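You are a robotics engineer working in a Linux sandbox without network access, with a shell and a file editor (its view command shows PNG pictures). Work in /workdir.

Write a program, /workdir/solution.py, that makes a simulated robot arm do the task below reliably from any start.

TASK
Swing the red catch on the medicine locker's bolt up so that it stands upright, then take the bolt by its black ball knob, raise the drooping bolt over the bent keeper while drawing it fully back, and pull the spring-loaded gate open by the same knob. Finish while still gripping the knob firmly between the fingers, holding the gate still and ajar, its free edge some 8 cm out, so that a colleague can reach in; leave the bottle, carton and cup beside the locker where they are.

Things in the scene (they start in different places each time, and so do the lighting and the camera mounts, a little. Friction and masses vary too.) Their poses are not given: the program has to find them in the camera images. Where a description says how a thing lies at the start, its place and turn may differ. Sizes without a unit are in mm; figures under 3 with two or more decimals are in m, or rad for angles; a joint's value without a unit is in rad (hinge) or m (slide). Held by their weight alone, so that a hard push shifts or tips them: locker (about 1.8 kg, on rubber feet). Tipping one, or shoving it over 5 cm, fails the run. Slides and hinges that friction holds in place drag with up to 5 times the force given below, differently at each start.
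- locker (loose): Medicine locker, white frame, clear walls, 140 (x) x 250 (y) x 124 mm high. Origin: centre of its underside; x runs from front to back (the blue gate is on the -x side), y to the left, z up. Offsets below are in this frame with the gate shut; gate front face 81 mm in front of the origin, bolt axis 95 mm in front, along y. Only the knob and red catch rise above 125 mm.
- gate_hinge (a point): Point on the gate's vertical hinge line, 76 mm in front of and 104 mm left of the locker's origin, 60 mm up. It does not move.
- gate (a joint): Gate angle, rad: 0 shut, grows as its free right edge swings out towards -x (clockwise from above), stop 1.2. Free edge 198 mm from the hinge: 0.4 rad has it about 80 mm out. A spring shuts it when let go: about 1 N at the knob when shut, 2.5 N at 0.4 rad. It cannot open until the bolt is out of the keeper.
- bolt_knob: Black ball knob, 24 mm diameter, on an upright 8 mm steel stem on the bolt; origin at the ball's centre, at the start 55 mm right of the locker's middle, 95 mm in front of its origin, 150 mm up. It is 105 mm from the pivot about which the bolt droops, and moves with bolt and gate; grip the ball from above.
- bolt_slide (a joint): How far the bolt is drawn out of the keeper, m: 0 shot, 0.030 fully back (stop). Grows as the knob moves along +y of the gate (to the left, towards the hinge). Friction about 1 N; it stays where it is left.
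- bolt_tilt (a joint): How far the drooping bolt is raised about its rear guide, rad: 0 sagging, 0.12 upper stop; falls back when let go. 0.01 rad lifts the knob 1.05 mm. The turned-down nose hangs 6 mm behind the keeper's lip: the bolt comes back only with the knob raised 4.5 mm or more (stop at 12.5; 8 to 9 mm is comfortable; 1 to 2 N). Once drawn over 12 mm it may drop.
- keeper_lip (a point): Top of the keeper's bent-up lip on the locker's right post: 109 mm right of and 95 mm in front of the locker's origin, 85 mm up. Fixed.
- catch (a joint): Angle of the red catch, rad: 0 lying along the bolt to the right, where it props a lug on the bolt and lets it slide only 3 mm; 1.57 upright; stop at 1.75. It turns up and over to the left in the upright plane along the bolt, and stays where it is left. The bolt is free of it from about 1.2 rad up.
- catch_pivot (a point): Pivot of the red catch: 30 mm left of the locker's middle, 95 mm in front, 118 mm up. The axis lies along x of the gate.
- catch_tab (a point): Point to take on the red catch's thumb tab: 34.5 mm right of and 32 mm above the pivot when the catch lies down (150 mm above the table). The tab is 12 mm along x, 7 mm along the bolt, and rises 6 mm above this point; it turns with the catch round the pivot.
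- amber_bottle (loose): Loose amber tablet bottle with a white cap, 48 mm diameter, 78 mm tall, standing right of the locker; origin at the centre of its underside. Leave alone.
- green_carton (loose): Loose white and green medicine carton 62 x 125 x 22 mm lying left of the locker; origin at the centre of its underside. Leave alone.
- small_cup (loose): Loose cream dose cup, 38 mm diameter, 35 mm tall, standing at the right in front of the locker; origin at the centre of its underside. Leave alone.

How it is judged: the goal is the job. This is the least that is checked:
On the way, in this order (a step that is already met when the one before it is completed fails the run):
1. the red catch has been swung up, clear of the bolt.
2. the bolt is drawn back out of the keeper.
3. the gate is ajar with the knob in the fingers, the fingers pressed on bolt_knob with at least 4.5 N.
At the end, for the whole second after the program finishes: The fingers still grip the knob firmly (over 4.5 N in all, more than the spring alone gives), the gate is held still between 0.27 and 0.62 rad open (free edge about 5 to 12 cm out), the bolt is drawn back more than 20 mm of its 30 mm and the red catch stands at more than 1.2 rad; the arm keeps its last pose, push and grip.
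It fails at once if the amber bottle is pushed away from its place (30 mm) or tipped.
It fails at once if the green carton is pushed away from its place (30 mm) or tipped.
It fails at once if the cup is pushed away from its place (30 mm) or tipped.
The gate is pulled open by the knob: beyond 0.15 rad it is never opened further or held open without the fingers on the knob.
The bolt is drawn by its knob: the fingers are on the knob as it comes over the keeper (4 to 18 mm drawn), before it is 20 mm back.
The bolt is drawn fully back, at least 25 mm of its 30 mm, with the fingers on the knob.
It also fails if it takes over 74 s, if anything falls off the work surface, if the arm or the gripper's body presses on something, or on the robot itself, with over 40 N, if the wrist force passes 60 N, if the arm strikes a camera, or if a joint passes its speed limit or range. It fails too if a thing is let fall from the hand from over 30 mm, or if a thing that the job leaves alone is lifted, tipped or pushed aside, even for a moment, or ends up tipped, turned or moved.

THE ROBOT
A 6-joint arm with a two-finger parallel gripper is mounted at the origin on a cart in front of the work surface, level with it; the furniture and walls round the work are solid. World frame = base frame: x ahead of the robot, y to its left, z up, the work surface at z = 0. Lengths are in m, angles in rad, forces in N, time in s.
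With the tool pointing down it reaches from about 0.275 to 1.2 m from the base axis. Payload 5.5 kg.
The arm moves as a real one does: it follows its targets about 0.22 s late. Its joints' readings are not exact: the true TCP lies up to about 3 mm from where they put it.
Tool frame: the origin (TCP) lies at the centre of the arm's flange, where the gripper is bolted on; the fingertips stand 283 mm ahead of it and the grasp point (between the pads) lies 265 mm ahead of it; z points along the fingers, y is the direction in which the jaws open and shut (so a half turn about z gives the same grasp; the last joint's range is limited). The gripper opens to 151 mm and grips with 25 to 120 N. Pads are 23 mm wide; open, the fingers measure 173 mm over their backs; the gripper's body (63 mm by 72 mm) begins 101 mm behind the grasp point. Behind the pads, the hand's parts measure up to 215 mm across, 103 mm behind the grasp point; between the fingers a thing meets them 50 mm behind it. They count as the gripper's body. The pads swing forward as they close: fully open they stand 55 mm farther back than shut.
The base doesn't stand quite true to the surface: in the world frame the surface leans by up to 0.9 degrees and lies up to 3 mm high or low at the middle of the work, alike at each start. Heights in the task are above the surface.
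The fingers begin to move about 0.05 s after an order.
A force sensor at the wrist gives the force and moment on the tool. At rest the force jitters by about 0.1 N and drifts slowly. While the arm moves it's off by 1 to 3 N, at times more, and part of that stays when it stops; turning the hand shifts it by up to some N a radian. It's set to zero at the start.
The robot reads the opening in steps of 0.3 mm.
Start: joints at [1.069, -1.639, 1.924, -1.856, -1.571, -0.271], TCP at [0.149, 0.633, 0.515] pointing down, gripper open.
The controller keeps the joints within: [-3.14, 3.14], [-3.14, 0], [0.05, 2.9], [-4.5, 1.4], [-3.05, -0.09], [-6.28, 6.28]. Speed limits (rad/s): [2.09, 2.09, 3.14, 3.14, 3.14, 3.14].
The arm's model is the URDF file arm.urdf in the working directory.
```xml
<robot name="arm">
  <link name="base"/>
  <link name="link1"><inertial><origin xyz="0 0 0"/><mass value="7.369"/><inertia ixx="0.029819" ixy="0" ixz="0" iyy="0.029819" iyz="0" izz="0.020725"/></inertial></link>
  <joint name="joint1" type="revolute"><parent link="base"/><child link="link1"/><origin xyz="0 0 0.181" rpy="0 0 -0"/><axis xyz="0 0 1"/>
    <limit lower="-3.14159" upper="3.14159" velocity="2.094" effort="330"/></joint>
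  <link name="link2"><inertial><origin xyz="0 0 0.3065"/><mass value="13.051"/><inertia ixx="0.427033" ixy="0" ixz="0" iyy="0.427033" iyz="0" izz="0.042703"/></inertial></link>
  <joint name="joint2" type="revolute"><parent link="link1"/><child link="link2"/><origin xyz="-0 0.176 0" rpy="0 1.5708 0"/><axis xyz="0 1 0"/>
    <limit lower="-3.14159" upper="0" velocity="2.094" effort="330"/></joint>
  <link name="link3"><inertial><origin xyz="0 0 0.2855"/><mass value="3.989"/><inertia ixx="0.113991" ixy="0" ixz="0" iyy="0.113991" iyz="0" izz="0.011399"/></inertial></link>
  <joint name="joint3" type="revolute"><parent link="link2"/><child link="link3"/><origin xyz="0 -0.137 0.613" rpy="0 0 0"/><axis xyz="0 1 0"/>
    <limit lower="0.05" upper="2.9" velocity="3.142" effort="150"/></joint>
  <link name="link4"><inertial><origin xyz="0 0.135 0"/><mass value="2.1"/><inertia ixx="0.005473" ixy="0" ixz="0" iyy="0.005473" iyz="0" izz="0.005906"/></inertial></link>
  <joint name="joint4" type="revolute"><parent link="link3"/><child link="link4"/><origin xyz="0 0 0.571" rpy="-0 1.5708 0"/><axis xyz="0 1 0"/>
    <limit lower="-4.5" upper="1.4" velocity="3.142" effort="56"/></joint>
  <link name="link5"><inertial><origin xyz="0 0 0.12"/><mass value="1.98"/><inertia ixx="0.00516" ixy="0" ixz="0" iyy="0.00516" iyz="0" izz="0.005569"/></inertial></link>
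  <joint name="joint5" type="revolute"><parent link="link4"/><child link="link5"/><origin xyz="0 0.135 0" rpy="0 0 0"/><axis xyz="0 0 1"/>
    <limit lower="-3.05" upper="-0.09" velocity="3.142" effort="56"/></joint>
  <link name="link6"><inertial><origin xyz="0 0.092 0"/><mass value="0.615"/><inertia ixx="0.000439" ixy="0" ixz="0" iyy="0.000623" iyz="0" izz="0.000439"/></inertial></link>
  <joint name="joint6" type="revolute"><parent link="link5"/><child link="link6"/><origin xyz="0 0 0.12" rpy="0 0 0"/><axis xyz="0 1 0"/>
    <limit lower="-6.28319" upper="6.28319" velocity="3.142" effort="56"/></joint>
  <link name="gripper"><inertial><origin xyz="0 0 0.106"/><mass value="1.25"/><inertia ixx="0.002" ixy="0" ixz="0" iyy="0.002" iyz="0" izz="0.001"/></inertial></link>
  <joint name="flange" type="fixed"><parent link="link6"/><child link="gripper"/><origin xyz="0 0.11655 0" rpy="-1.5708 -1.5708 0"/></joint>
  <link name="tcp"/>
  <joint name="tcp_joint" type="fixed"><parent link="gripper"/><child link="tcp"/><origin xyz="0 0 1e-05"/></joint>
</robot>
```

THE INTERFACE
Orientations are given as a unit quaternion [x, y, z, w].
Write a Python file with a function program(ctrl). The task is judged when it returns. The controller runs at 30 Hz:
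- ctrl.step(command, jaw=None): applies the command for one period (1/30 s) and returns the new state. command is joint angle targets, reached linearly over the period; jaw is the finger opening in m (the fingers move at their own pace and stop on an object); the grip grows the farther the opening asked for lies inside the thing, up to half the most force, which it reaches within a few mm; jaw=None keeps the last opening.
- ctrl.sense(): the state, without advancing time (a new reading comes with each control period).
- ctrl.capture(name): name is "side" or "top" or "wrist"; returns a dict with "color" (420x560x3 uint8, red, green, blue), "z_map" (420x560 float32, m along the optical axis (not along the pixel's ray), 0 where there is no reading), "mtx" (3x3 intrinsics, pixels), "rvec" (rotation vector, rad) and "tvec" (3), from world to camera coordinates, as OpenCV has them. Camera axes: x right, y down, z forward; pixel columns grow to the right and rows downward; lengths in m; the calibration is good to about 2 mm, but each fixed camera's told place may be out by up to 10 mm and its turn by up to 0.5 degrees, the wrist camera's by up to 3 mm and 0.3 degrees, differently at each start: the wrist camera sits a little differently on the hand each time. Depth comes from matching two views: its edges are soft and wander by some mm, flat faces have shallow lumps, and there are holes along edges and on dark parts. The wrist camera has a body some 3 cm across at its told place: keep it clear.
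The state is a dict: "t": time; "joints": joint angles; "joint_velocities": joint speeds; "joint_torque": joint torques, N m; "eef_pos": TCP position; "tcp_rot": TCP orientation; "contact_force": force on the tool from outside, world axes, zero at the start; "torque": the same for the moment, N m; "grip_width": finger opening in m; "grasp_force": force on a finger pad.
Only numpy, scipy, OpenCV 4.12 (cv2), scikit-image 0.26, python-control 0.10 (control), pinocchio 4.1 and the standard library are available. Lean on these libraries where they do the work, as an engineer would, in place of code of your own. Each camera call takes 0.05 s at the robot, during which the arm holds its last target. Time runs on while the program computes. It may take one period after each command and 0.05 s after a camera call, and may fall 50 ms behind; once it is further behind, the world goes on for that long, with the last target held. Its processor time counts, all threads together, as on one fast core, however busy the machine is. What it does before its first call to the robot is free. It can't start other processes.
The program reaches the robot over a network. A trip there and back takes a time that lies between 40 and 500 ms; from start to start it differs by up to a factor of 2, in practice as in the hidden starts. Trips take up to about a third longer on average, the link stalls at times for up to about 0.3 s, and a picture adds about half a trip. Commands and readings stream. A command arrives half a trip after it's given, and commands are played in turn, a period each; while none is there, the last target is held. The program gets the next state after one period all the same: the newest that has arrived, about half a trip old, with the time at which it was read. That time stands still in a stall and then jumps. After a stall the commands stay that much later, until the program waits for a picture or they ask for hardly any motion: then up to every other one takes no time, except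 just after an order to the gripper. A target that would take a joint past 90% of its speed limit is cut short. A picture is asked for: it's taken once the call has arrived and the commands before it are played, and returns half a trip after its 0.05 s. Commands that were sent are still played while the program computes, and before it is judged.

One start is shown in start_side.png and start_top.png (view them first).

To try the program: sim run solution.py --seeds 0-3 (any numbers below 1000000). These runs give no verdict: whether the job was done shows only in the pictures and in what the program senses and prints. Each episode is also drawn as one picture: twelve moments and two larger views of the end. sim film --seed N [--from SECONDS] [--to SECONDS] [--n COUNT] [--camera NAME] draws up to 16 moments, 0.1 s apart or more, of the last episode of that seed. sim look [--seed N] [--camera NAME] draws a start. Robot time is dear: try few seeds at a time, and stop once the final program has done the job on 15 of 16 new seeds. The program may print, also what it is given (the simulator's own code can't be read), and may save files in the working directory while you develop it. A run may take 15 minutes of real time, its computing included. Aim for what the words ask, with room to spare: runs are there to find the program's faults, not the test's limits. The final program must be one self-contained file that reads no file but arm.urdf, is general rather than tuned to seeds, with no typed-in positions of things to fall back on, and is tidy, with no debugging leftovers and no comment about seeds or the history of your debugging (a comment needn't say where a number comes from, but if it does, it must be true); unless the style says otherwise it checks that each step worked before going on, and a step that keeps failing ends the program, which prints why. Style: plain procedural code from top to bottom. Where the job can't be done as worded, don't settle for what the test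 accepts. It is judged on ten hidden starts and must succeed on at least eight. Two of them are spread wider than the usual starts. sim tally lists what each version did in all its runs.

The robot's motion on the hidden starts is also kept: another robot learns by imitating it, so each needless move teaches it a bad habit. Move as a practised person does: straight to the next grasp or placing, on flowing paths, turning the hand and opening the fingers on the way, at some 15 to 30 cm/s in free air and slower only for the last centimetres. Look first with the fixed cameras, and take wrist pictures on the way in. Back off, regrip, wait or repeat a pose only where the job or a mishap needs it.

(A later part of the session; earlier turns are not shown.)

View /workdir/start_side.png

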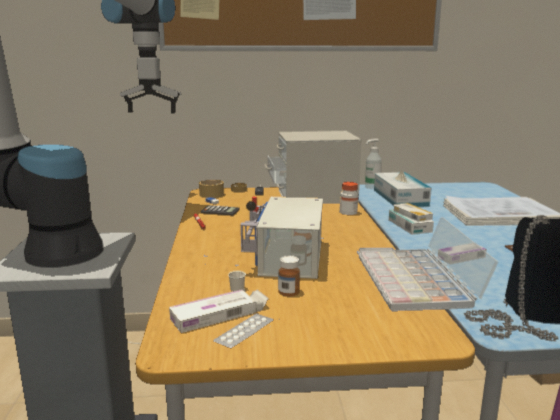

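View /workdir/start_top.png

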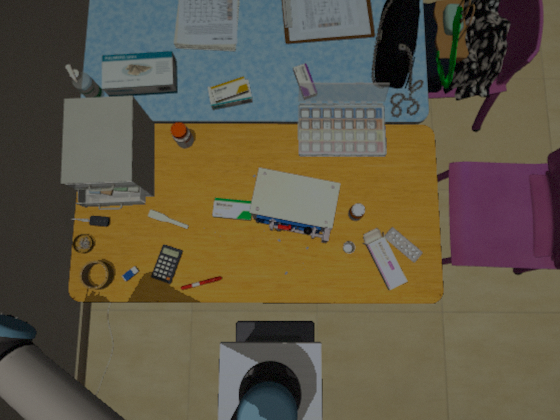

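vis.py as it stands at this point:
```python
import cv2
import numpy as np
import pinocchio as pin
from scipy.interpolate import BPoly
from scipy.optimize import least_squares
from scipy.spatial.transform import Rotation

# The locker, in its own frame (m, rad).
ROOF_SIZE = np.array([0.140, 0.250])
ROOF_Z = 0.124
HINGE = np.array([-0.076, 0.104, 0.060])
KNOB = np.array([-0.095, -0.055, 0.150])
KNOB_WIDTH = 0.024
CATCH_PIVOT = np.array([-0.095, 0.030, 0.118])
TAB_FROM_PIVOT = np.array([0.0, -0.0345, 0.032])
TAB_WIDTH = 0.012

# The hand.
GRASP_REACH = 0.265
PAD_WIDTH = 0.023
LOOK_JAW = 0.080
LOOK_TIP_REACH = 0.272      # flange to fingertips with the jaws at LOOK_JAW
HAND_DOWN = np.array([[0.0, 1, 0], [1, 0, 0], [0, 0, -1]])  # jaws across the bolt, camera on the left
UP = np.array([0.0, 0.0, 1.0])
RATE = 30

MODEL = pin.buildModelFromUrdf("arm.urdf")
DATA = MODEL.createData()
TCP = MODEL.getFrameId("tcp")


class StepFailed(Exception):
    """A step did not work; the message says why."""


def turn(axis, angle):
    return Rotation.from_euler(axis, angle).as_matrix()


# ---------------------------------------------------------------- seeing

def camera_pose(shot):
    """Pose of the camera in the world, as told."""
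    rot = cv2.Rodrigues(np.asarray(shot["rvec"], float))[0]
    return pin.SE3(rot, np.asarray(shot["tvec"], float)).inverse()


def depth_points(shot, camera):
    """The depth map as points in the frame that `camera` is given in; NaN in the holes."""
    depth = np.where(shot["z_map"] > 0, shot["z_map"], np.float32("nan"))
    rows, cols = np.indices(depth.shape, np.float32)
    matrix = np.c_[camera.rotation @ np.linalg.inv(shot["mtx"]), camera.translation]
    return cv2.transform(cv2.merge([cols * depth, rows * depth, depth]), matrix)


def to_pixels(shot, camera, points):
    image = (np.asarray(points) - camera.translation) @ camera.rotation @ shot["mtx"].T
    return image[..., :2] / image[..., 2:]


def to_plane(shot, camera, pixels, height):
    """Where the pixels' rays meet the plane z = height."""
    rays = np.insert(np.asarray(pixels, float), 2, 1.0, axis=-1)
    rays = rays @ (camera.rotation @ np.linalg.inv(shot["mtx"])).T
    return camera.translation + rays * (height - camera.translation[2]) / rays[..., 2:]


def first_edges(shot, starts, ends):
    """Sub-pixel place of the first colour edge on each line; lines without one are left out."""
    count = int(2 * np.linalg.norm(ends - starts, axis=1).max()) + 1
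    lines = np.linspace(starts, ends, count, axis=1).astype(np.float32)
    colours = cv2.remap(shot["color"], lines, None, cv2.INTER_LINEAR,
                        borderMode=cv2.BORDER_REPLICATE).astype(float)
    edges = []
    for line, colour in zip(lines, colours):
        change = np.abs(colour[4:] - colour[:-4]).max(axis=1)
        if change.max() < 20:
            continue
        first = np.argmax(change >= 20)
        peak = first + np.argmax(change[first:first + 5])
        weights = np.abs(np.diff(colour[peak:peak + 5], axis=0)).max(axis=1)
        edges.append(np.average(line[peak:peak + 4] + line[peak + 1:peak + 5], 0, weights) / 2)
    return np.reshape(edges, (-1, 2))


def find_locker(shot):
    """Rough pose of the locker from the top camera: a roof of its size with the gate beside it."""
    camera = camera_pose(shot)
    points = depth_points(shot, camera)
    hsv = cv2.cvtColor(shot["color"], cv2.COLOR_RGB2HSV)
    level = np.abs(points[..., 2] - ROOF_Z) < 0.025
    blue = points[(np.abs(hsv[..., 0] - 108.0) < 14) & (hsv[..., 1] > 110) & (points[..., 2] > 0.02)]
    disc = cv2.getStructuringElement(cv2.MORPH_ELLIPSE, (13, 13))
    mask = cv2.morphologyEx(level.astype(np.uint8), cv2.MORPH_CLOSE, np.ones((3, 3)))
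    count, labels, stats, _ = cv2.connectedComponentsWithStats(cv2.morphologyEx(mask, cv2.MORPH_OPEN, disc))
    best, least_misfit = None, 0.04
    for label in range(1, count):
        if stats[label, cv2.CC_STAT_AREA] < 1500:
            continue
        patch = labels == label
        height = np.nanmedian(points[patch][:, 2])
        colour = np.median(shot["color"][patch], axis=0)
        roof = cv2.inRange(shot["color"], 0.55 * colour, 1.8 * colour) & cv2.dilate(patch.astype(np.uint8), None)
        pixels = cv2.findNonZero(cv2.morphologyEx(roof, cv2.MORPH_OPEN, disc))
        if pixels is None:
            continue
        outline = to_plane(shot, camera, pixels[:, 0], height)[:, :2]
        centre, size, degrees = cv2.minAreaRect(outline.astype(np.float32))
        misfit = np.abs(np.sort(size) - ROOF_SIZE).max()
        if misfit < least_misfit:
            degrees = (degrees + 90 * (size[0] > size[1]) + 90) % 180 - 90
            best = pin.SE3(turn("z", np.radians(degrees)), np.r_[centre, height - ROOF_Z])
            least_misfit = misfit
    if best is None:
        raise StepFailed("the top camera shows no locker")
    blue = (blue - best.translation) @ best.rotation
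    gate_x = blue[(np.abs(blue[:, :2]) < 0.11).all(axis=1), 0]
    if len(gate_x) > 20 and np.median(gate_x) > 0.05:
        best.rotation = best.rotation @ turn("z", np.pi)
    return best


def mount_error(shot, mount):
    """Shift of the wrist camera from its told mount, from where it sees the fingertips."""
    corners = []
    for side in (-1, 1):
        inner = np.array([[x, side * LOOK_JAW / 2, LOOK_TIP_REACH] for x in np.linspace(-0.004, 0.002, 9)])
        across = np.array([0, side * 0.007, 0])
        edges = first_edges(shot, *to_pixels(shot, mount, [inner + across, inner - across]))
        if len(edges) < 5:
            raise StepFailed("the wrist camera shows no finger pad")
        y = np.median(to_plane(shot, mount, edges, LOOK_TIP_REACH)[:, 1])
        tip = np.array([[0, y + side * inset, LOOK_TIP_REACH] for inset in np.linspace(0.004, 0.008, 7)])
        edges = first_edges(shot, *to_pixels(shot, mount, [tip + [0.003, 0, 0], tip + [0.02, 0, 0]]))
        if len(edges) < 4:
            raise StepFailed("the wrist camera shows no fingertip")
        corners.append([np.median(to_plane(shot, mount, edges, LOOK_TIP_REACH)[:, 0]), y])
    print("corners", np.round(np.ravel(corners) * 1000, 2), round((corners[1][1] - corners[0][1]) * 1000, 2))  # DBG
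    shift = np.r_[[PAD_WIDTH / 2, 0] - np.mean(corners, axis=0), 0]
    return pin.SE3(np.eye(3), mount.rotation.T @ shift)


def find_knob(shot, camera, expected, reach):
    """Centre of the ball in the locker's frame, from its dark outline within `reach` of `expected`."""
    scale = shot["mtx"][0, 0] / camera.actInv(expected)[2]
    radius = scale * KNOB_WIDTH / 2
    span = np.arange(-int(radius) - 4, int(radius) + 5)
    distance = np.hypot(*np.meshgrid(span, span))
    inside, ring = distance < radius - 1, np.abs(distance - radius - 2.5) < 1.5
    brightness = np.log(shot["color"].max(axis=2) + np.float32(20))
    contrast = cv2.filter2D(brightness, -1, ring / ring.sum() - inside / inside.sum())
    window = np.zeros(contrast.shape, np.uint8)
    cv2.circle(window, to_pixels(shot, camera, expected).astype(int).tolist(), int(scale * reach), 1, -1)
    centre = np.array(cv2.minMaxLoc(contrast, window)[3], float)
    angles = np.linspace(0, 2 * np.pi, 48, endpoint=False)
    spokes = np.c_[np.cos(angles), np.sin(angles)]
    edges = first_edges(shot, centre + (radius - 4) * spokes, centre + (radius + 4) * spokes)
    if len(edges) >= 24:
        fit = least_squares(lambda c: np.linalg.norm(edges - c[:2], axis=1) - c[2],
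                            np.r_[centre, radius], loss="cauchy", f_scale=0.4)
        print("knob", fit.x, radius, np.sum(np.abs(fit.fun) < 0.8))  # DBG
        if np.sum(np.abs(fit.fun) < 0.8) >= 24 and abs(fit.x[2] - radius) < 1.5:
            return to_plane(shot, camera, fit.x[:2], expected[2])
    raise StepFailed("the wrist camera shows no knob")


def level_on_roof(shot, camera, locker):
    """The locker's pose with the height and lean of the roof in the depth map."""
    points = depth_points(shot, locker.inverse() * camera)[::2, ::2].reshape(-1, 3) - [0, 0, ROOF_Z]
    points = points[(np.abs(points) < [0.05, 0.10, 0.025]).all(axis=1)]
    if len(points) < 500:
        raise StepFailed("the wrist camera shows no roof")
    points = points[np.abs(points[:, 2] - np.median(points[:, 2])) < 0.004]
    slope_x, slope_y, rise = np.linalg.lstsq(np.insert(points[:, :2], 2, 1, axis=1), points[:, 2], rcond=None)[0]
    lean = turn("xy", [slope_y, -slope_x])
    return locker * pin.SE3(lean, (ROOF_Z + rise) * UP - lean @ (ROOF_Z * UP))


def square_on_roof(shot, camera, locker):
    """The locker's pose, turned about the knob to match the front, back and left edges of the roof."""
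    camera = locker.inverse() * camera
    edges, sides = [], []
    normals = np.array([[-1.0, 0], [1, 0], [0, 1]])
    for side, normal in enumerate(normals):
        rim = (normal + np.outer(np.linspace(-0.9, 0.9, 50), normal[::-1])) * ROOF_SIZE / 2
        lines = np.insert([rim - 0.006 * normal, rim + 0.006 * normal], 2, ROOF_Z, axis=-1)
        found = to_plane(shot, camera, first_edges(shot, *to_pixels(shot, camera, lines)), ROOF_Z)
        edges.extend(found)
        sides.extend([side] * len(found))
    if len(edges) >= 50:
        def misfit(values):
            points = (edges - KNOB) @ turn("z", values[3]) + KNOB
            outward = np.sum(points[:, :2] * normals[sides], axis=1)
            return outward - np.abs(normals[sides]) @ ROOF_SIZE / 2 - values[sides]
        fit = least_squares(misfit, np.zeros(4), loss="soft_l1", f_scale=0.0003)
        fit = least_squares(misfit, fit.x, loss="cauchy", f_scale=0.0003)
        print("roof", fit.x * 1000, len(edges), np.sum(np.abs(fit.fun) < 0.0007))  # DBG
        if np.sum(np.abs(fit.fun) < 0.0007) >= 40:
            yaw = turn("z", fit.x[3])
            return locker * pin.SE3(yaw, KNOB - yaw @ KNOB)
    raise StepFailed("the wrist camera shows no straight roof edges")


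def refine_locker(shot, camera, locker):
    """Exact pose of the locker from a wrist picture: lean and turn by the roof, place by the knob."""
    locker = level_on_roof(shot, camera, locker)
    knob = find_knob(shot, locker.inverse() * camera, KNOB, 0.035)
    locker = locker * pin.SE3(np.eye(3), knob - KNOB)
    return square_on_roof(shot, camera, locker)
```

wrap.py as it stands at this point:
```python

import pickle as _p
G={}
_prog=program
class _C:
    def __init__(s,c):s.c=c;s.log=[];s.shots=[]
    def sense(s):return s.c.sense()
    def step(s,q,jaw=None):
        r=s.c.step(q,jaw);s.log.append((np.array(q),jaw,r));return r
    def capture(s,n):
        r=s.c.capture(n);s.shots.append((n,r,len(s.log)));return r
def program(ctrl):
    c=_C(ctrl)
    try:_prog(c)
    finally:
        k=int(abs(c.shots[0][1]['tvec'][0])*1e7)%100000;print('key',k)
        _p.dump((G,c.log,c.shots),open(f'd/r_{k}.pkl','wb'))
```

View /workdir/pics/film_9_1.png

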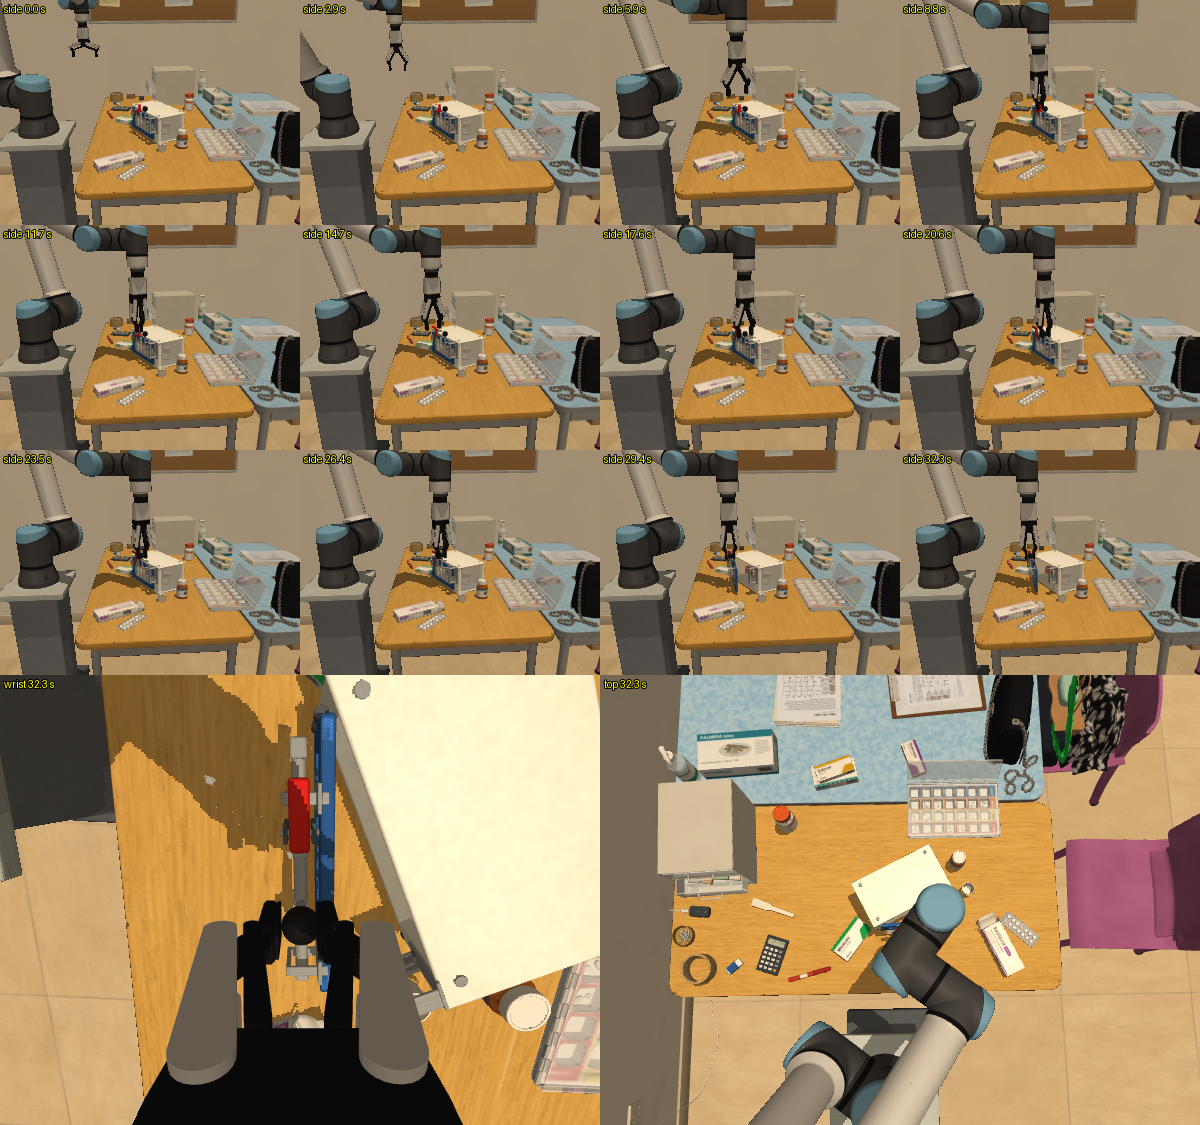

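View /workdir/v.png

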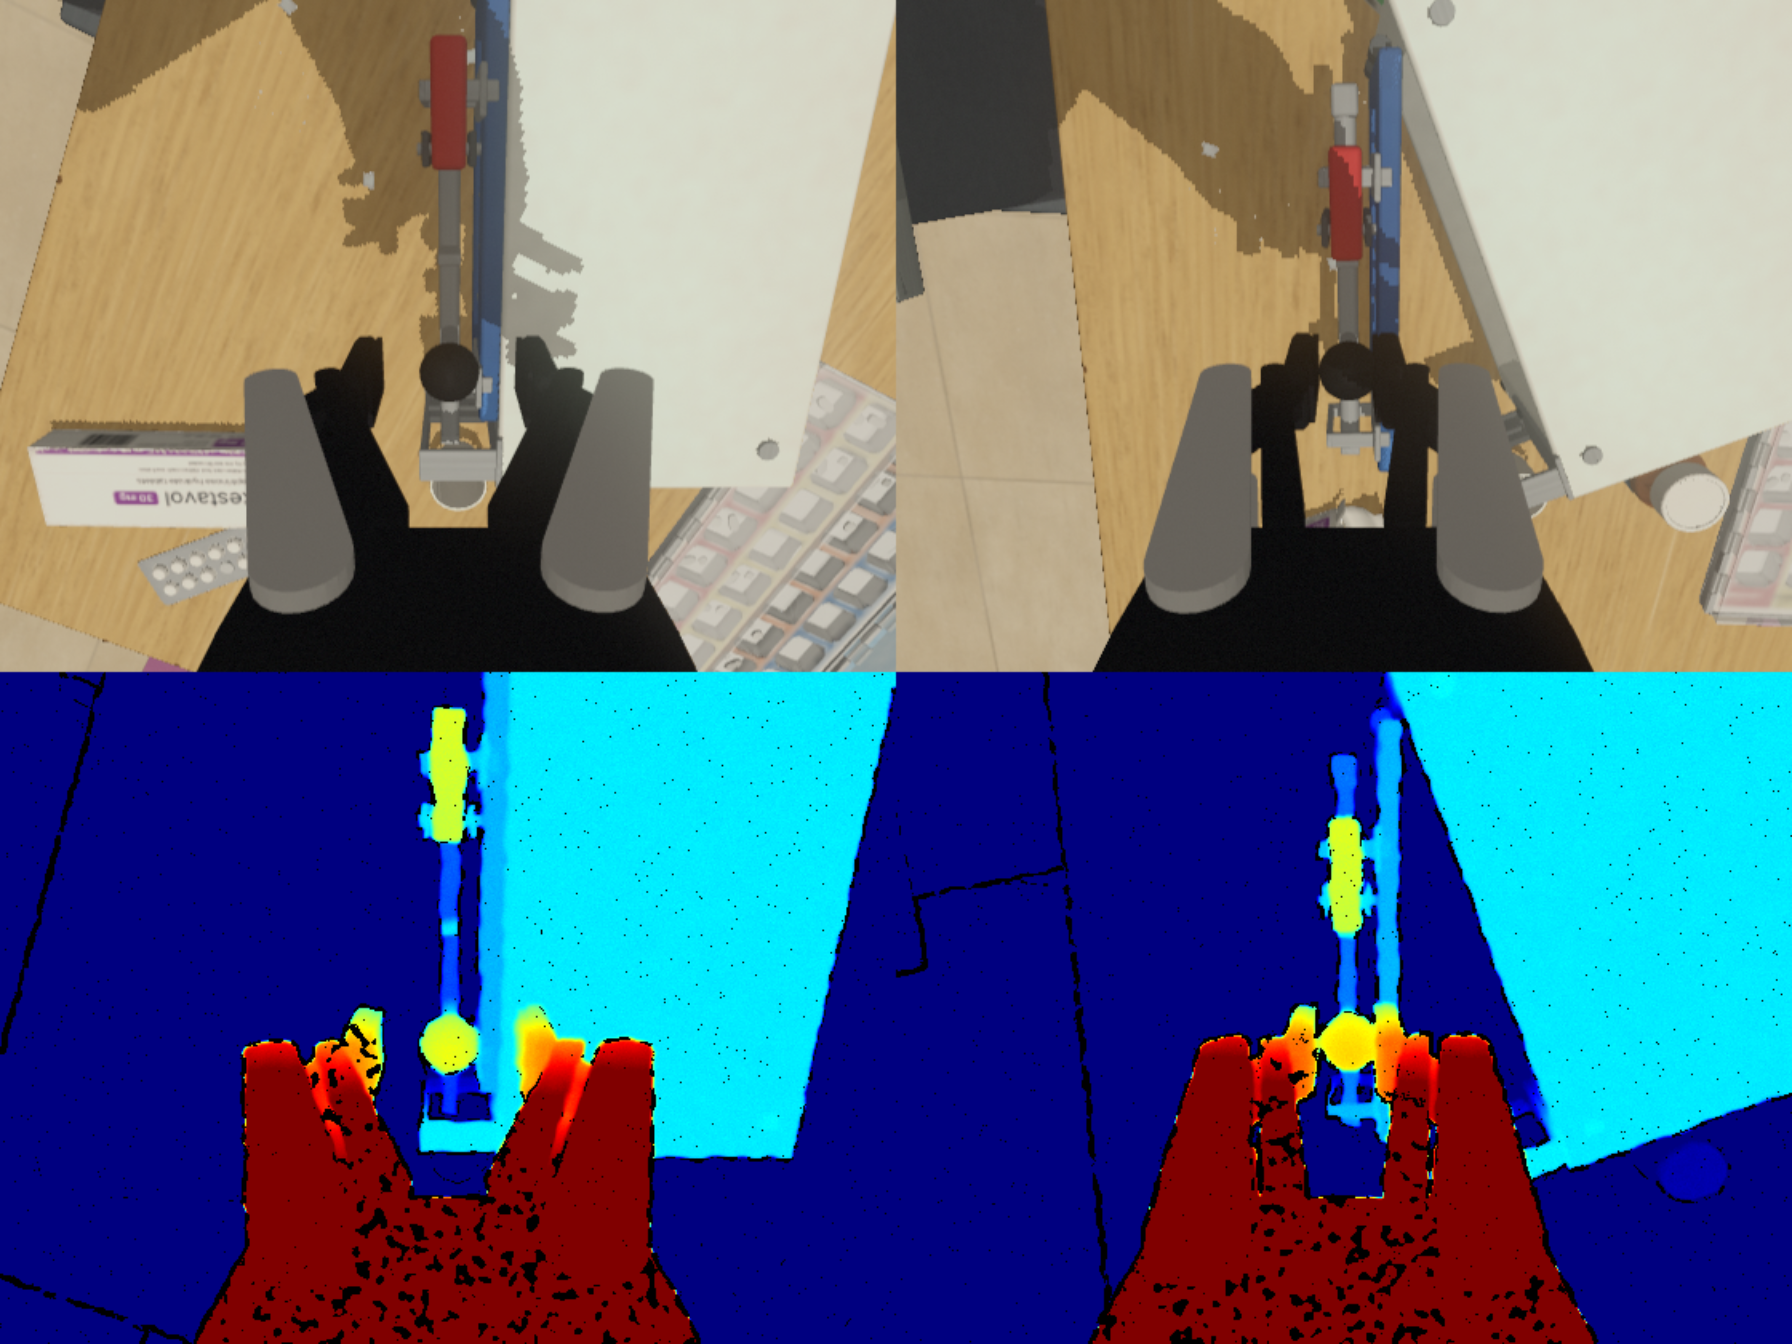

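```bash
cd /workdir; python3 - <<'E'
s=open('vis.py').read()
s='''"""Swing the locker's red catch up, lift and draw the bolt by its knob, and hold the gate ajar.

The hand points down with its jaws across the bolt throughout: the catch's tab can turn
between the pads, and the open fingers pass on either side of the catch on to the knob.
"""
'''+s
s=s.replace('''TAB_FROM_PIVOT = np.array([0.0, -0.0345, 0.032])
TAB_WIDTH = 0.012
''','''TAB_HOLD = np.array([0.0, -0.0345, 0.029])  # from the pivot: middle of the part between the pads
TAB_END = np.array([0.0, -0.037, 0.035])    # from the pivot: the tab's outer end
TAB_WIDTH = 0.012
KNOB_LEAN = 0.52            # the knob moves left by this share of its lift, as the bolt tilts

# The job.
UPRIGHT = np.pi / 2
LEAST_CATCH = 1.35
BOLT_DRAW = 0.0305          # just on to the stop
KNOB_LIFTS = (0.0085, 0.0105)  # first and second try
GATE_AJAR = 0.41
''')
s=s.replace('''PAD_WIDTH = 0.023
''','''TAB_REACH = 0.271           # things are held near the fingertips, which so stay above the roof
KNOB_REACH = 0.268
PAD_WIDTH = 0.023
TAB_JAW = TAB_WIDTH - 0.001      # a light pinch, in which the tab can turn
KNOB_JAW = KNOB_WIDTH - 0.0035   # a firm grip
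CLEAR_JAW = 0.050
''').replace('GRASP_REACH = 0.265\n','')
a=s.index('def mount_error');b=s.index('def find_knob')
s=s[:a]+'''def fingertip_corner(shot, mount, side):
    """Tool x and y of a fingertip's inner corner as the wrist camera sees it; NaN if it is not seen."""
    pad = np.array([[x, side * LOOK_JAW / 2, LOOK_TIP_REACH] for x in np.linspace(-0.004, 0.002, 9)])
    across = np.array([0, side * 0.007, 0])
    edges = first_edges(shot, *to_pixels(shot, mount, [pad + across, pad - across]))
    if len(edges) < 5:
        return np.nan, np.nan
    y = np.median(to_plane(shot, mount, edges, LOOK_TIP_REACH)[:, 1])
    tip = np.array([[0, y + side * inset, LOOK_TIP_REACH] for inset in np.linspace(0.004, 0.008, 7)])
    edges = first_edges(shot, *to_pixels(shot, mount, [tip + [0.003, 0, 0], tip + [0.02, 0, 0]]))
    if len(edges) < 4:
        return np.nan, np.nan
    return np.median(to_plane(shot, mount, edges, LOOK_TIP_REACH)[:, 0]), y


def find_mount_error(shot, mount):
    """Shift of the wrist camera from its told mount, from where it sees the fingertips."""
    shifts = np.array([np.subtract([PAD_WIDTH / 2, side * LOOK_JAW / 2], fingertip_corner(shot, mount, side))
                       for side in (-1, 1)])
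    print("shifts", np.round(shifts.ravel() * 1000, 2))  # DBG
    shifts = shifts[(np.abs(shifts) < 0.005).all(axis=1)]
    if not len(shifts):
        print("The fingertips were not seen; using the wrist camera's mount as told.")
        return pin.SE3.Identity()
    return pin.SE3(np.eye(3), mount.rotation.T @ np.r_[shifts.mean(axis=0), 0])


'''+s[b:]
s=s.replace('def find_knob(shot, camera, expected, reach):','def find_knob(shot, camera, reach):').replace('of `expected`.','of its place.').replace('(expected)','(KNOB)').replace('camera, expected)','camera, KNOB)').replace('expected[2]','KNOB[2]')
s=s.replace('def refine_locker(shot, camera, locker):','def refine_locker(shot, camera, locker, reach):').replace('camera, KNOB, 0.035)','camera, reach)')
s+='''

def catch_angle(shot, camera):
    """Angle of the red catch, from the end of its tab; `camera` is given in the gate's frame."""
    red = shot["color"][..., 0] > shot["color"][..., 1:].max(axis=2) + 15.0
    x, y, z = (depth_points(shot, camera)[red] - CATCH_PIVOT).T
    end = (np.abs(x) < 0.008) & (z > 0.015) & (np.abs(np.hypot(y, z) - 0.053) < 0.006)
    if end.sum() < 15:
        raise StepFailed("the wrist camera shows no red catch")
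    angle = np.median(np.arctan2(y[end], z[end])) - np.arctan2(*TAB_END[1:])
    print("catch", angle, end.sum())  # DBG
    return angle


# ---------------------------------------------------------------- moving

def gate_frame(locker, angle):
    """The locker's frame carried round the hinge with the gate."""
    swing = turn("z", -angle)
    return locker * pin.SE3(swing, HINGE - swing @ HINGE)


def hand_on_tab(locker, angle, above=0.0):
    return locker * pin.SE3(HAND_DOWN, CATCH_PIVOT + turn("x", -angle) @ TAB_HOLD + (TAB_REACH + above) * UP)


def hand_on_knob(gate, shift=(0.0, 0.0, 0.0)):
    return gate * pin.SE3(HAND_DOWN, KNOB + shift + KNOB_REACH * UP)


def flange_pose(joints):
    pin.framesForwardKinematics(MODEL, DATA, joints)
    return DATA.oMf[TCP].copy()


def solve_joints(joints, flange):
    """The joint angles next to `joints` that put the flange at the given pose."""
    for _ in range(20):
        error = pin.log6(flange_pose(joints).actInv(flange)).vector
        in_range = (joints > MODEL.lowerPositionLimit) & (joints < MODEL.upperPositionLimit)
        if np.abs(error).max() < 1e-6 and in_range.all():
            return joints
        joints = joints + np.linalg.solve(pin.computeFrameJacobian(MODEL, DATA, joints, TCP), error)
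    raise StepFailed("the arm cannot reach the next pose")


def follow(ctrl, target, path, speed, jaw=None, ramp=0.4, most_force=15.0):
    """Carry the flange along path(0..1), keeping the joint targets in `target` up to date.

    Returns False, stopping short, if the wrist force changes by more than `most_force`.
    """
    shares = np.linspace(0, 1, 60)
    places = np.array([path(share).translation.copy() for share in shares])
    lengths = np.r_[0, np.cumsum(np.linalg.norm(np.diff(places, axis=0), axis=1))]
    cruise = np.ones(int(max(lengths[-1] / speed, ramp / 2) * RATE) + 1)
    pace = np.convolve(cruise, np.hanning(int(ramp * RATE) + 2)[1:-1])
    force_before = np.array(ctrl.sense()["contact_force"])
    for share in np.interp(np.cumsum(pace) / pace.sum() * lengths[-1], lengths, shares):
        target[:] = solve_joints(target, path(share))
        state = ctrl.step(target.copy(), jaw)
        if np.linalg.norm(state["contact_force"] - force_before) > most_force:
            return False
    return True


def move(ctrl, target, goal, speed, jaw=None, ramp=0.4, most_force=20.0):
    """Move the flange straight to `goal`, turning the hand and setting the jaws on the way."""
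    start = flange_pose(target)
    twist = pin.log3(start.rotation.T @ goal.rotation)

    def line(share):
        return pin.SE3(start.rotation @ pin.exp3(share * twist),
                       start.translation + share * (goal.translation - start.translation))

    if not follow(ctrl, target, line, speed, jaw, ramp, most_force):
        raise StepFailed("the hand ran into something")


def let_arrive(ctrl, target):
    """Hold the target for as long as the arm lags behind the fingers."""
    for _ in range(6):
        ctrl.step(target.copy())


def wait_for(ctrl, target, condition, jaw=None, seconds=2.0):
    """Hold the target until the state meets `condition`; False if it does not in time."""
    return any(condition(ctrl.step(target.copy(), jaw)) for _ in range(int(seconds * RATE)))


def holds_tab(state):
    return state["grasp_force"] > 4 and abs(state["grip_width"] - TAB_WIDTH) < 0.003


def holds_knob(state):
    return state["grasp_force"] > 12 and abs(state["grip_width"] - KNOB_WIDTH) < 0.004


def arrives_with_knob(ctrl, target):
    goal = flange_pose(target).translation.copy()
    return wait_for(ctrl, target, lambda s: holds_knob(s) and np.linalg.norm(s["eef_pos"] - goal) < 0.003)


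# ---------------------------------------------------------------- the job

def open_locker(ctrl):
    target = np.array(ctrl.sense()["joints"], float)

    # Find the locker from above, go over its catch and measure it from there.
    locker = find_locker(ctrl.capture("top"))
    mount = flange_pose(target).actInv(camera_pose(ctrl.capture("wrist")))
    move(ctrl, target, hand_on_tab(locker, 0.0, above=0.06), 0.29, LOOK_JAW, ramp=0.8)
    shot = ctrl.capture("wrist")
    mount_error = find_mount_error(shot, mount)
    G["L0"] = locker.homogeneous  # DBG
    locker = refine_locker(shot, camera_pose(shot) * mount_error, locker, reach=0.035)
    G["L"] = locker.homogeneous  # DBG

    # Pinch the tab, swing it up and pass on to the knob, where the camera checks the catch.
    catch = 0.0
    for _ in range(3):
        move(ctrl, target, hand_on_tab(locker, catch), 0.12, CLEAR_JAW)
        if wait_for(ctrl, target, holds_tab, TAB_JAW):
            follow(ctrl, target, lambda share: hand_on_tab(locker, catch + share * (UPRIGHT - catch)), 0.07)
            let_arrive(ctrl, target)
        move(ctrl, target, hand_on_knob(locker), 0.17, CLEAR_JAW, ramp=0.5)
        shot = ctrl.capture("wrist")
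        camera = camera_pose(shot) * mount_error
        locker = refine_locker(shot, camera, locker, reach=0.015)
        G["L2"] = locker.homogeneous  # DBG
        catch = catch_angle(shot, locker.actInv(camera))
        if catch > LEAST_CATCH:
            break
    else:
        raise StepFailed("the red catch would not stand up")

    # Grip the knob, then raise the bolt and draw it back in one stroke.
    for lift in KNOB_LIFTS:
        if np.linalg.norm(hand_on_knob(locker).actInv(flange_pose(target)).translation) > 0.001:
            move(ctrl, target, hand_on_knob(locker), 0.05, ramp=0.2)
        raised = np.array([0.0, KNOB_LEAN * lift, lift])
        drawn = raised + [0.0, BOLT_DRAW, 0.0]
        stroke = BPoly(np.array([np.zeros(3), raised, raised, raised, drawn])[:, None], [0, 1])
        if wait_for(ctrl, target, holds_knob, KNOB_JAW):
            free = follow(ctrl, target, lambda share: hand_on_knob(locker, stroke(share)), 0.035, most_force=12)
            if free and arrives_with_knob(ctrl, target):
                break
            jaw = KNOB_JAW if holds_knob(ctrl.sense()) else CLEAR_JAW
            move(ctrl, target, hand_on_knob(locker), 0.035, jaw, most_force=45)
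        wait_for(ctrl, target, lambda s: s["grip_width"] > CLEAR_JAW - 0.005, CLEAR_JAW)
        shot = ctrl.capture("wrist")
        locker = refine_locker(shot, camera_pose(shot) * mount_error, locker, reach=0.015)
    else:
        raise StepFailed("the bolt would not come back over the keeper")

    # Pull the gate round its hinge, turning the hand with it, and keep hold.
    free = follow(ctrl, target, lambda share: hand_on_knob(gate_frame(locker, share * GATE_AJAR), drawn),
                  0.05, ramp=0.6, most_force=12)
    if not free:
        raise StepFailed("the gate sticks")
    if not arrives_with_knob(ctrl, target):
        raise StepFailed("the knob slipped from the fingers")
    shot = ctrl.capture("wrist")
    catch = catch_angle(shot, gate_frame(locker, GATE_AJAR).actInv(camera_pose(shot) * mount_error))
    if catch < LEAST_CATCH:
        raise StepFailed("the red catch has dropped")
    print(f"Holding the gate ajar: catch at {catch:.2f} rad, grip {ctrl.sense()['grasp_force']:.0f} N.")


def program(ctrl):
    try:
        open_locker(ctrl)
    except StepFailed as why:
        print(f"Stopped: {why}.")
'''
open('dev.py','w').write(s)
E
cat > build.sh <<'E'
grep -v '# DBG' dev.py > solution.py; cat dev.py wrap.py > logged.py
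E
cat > ev.py <<'E'
import pickle,sys,numpy as np,re
from solution import *
np.set_printoptions(precision=1,suppress=True,linewidth=200)
keys=re.findall(r'key (\d+)',open('out.txt').read());ims=[]
for k in keys:
    G,log,shots=pickle.load(open(f'd/r_{k}.pkl','rb'))
    ims.append(shots[-1][1]['color'][:340,120:,::-1])
    if 'L2' not in G: print(k,'incomplete');continue
    L0,L,L2=[pin.SE3(G[n]) for n in ('L0','L','L2')]
    j=0;J=[]
    for q,jw,s in log:j=jw or j;J.append(j)
    J=np.array(J);F=np.array([L.rotation.T@s['contact_force'] for _,_,s in log]);o=''
    for w in (TAB_JAW,KNOB_JAW):
        i=np.where(abs(J-w)<1e-6)[0]
        if len(i):f=F[i[0]:i[-1]+15]-F[i[0]];o+=f' F{f.min(0)}{f.max(0)}'
    sh=shots[-1][1];err=find_mount_error(shots[2][1],flange_pose(log[0][0]).actInv(camera_pose(shots[1][1])));cam=camera_pose(sh)*err
    P=depth_points(sh,gate_frame(L2,GATE_AJAR).actInv(cam));m=(abs(P[...,0]+.095)<.003)&(P[...,2]>.09)&(P[...,2]<.12)
    hsv=cv2.cvtColor(sh['color'],cv2.COLOR_RGB2HSV);b=(abs(hsv[...,0]-108.)<14)&(hsv[...,1]>60)&(abs(P[...,2]-.117)<.005)&(P[...,1]>0)&(abs(P[...,0]+.076)<.02)
    ang=GATE_AJAR+np.polyfit(P[b][:,1],P[b][:,0],1)[0] if b.sum()>50 else np.nan
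    try:dy=np.degrees(pin.log3(L2.actInv(square_on_roof(sh,cam,L2)).rotation)[2])
    except StepFailed:dy=np.nan
    print(k,'coarse',(L0.actInv(L.act(KNOB))-KNOB)*1e3,f'{np.degrees(pin.log3(L0.actInv(L).rotation)[2]):.1f} z {L.act(KNOB)[2]*1e3:.1f} 2nd',(L.actInv(L2.act(KNOB))-KNOB)*1e3,np.degrees(pin.log3(L.actInv(L2).rotation)),f'\n     {o} tail {np.percentile(P[m][:,1],99.5)*1e3:.1f} gate {ang:.2f} roofturn {dy:.2f} yaw {np.degrees(pin.log3(L.rotation)[2]):.0f}')
while len(ims)%4:ims.append(ims[0]*0)
cv2.imwrite('v.png',np.vstack([np.hstack(ims[i:i+4]) for i in range(0,len(ims),4)]))
E
sh build.sh; sim run logged.py --seeds 0-3 | tee out.txt; python3 ev.py
```

View /workdir/v.png

```text
seed 0: ran (14.57 s)
  peaks (forces smoothed over 0.04 s; joint_speed as a share of its limit): {'wrist_N': 6.93, 'joint_speed': 0.33}
  printed:
    shifts [ 1.54  0.13  1.02 -0.18]
    knob [283.63450709 267.02990754  13.88790609] 13.990418363446366 48
    roof [ 2.18171095  0.7274521   2.31728573 16.42079937] 141 136
    knob [284.68913026 244.03786376  18.36710289] 18.50307511834881 48
    roof [ 2.0657297   0.82587162 -1.42800401 -0.62215439] 78 62
    catch 1.6430123475405174 373
    catch 1.6431295991982955 300
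    Holding the gate ajar: catch at 1.64 rad, grip 28 N.
    key 13859
seed 1: ran (15.74 s)
  peaks (forces smoothed over 0.04 s; joint_speed as a share of its limit): {'wrist_N': 9.51, 'joint_speed': 0.35}
  printed:
    shifts [0.87 2.78 0.35 2.73]
    knob [282.84005824 288.87362625  14.1744796 ] 14.378564713900035 45
    roof [2.04143622 0.65931452 1.74083684 2.4991428 ] 145 127
    knob [280.27976596 242.81007926  18.34862499] 18.50121149423741 48
    roof [-1.83312468  0.59815622  2.71183453 -0.35245384] 91 50
    catch 1.372155538274025 386
    catch 1.3664165849562302 299
    Holding the gate ajar: catch at 1.37 rad, grip 27 N.
    key 30223
seed 2: ran (15.27 s)
  peaks (forces smoothed over 0.04 s; joint_speed as a share of its limit): {'wrist_N': 9.16, 'joint_speed': 0.36}
  printed:
    shifts [ 1.07 -0.14  1.69  0.08]
    knob [280.89419635 272.07705929  13.9006822 ] 14.005132142812393 47
    roof [ 2.22182178  0.42123297  1.77334533 -4.5462649 ] 149 145
    knob [284.01405038 244.70138303  18.33560439] 18.494806015514726 47
    roof [1.87286836 0.5635631  2.85888375 0.18434603] 92 77
    catch 1.5636912654559292 360
    catch 1.5657353524933062 289
    Holding the gate ajar: catch at 1.57 rad, grip 28 N.
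    key 48581
seed 3: ran (14.28 s)
  peaks (forces smoothed over 0.04 s; joint_speed as a share of its limit): {'wrist_N': 6.68, 'joint_speed': 0.37}
  printed:
    shifts [-0.39  0.85 -0.4   0.45]
    knob [288.52397715 253.83047628  13.81255073] 13.788400873941923 47
    roof [ 2.13262631  0.94523282  1.92739959 -2.83655518] 150 134
    knob [283.58597635 241.61235695  18.42939252] 18.5521878231123 47
    roof [2.25695354 0.98351378 0.35735909 0.38378597] 92 75
    catch 1.48425997360156 400
    catch 1.4883564269264973 309
    Holding the gate ajar: catch at 1.49 rad, grip 27 N.
    key 1
seed 0 drawn, picture: /workdir/pics/film_13_0.png
seed 1 drawn, picture: /workdir/pics/film_13_1.png
seed 2 drawn, picture: /workdir/pics/film_13_2.png
seed 3 drawn, picture: /workdir/pics/film_13_3.png
4 run
13859 coarse [-3.1 -0.9 -1.2] 0.9 z 152.7 2nd [ 0.3 -0.   0.1] [ 0. -0. -0.] 
      F[-3.  -5.1 -6.4][1.4 0.6 4.9] F[-0.8 -6.4 -1. ][1.7 0.4 2.5] tail 90.9 gate 0.39 roofturn -0.07 yaw 1
30223 coarse [  1.8 -17.    7.6] 0.1 z 153.1 2nd [ 0.2  0.1 -0.1] [ 0.  0. -0.] 
      F[-4.1 -5.6 -3. ][0.8 1.3 9. ] F[-1.6 -5.9 -0.7][0.9 0.5 1.5] tail 90.3 gate 0.39 roofturn -0.07 yaw 26
48581 coarse [-6.5 -6.2 -1. ] -0.3 z 151.3 2nd [-0.1 -0.4  0. ] [ 0. -0.  0.] 
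      F[-4.1 -5.6 -5. ][1.3 0.8 8.2] F[-1.6 -6.3 -1.9][1.7 1.5 2.3] tail 90.8 gate 0.39 roofturn -0.14 yaw -16
1 coarse [ 2.   7.5 -6.3] -0.2 z 152.0 2nd [0.3 0.1 0.2] [0. 0. 0.] 
      F[-3.5 -5.  -4.5][0.4 0.4 6.3] F[-1.1 -6.6 -0.8][1.1 0.3 2.3] tail 90.4 gate 0.39 roofturn nan yaw -3
```

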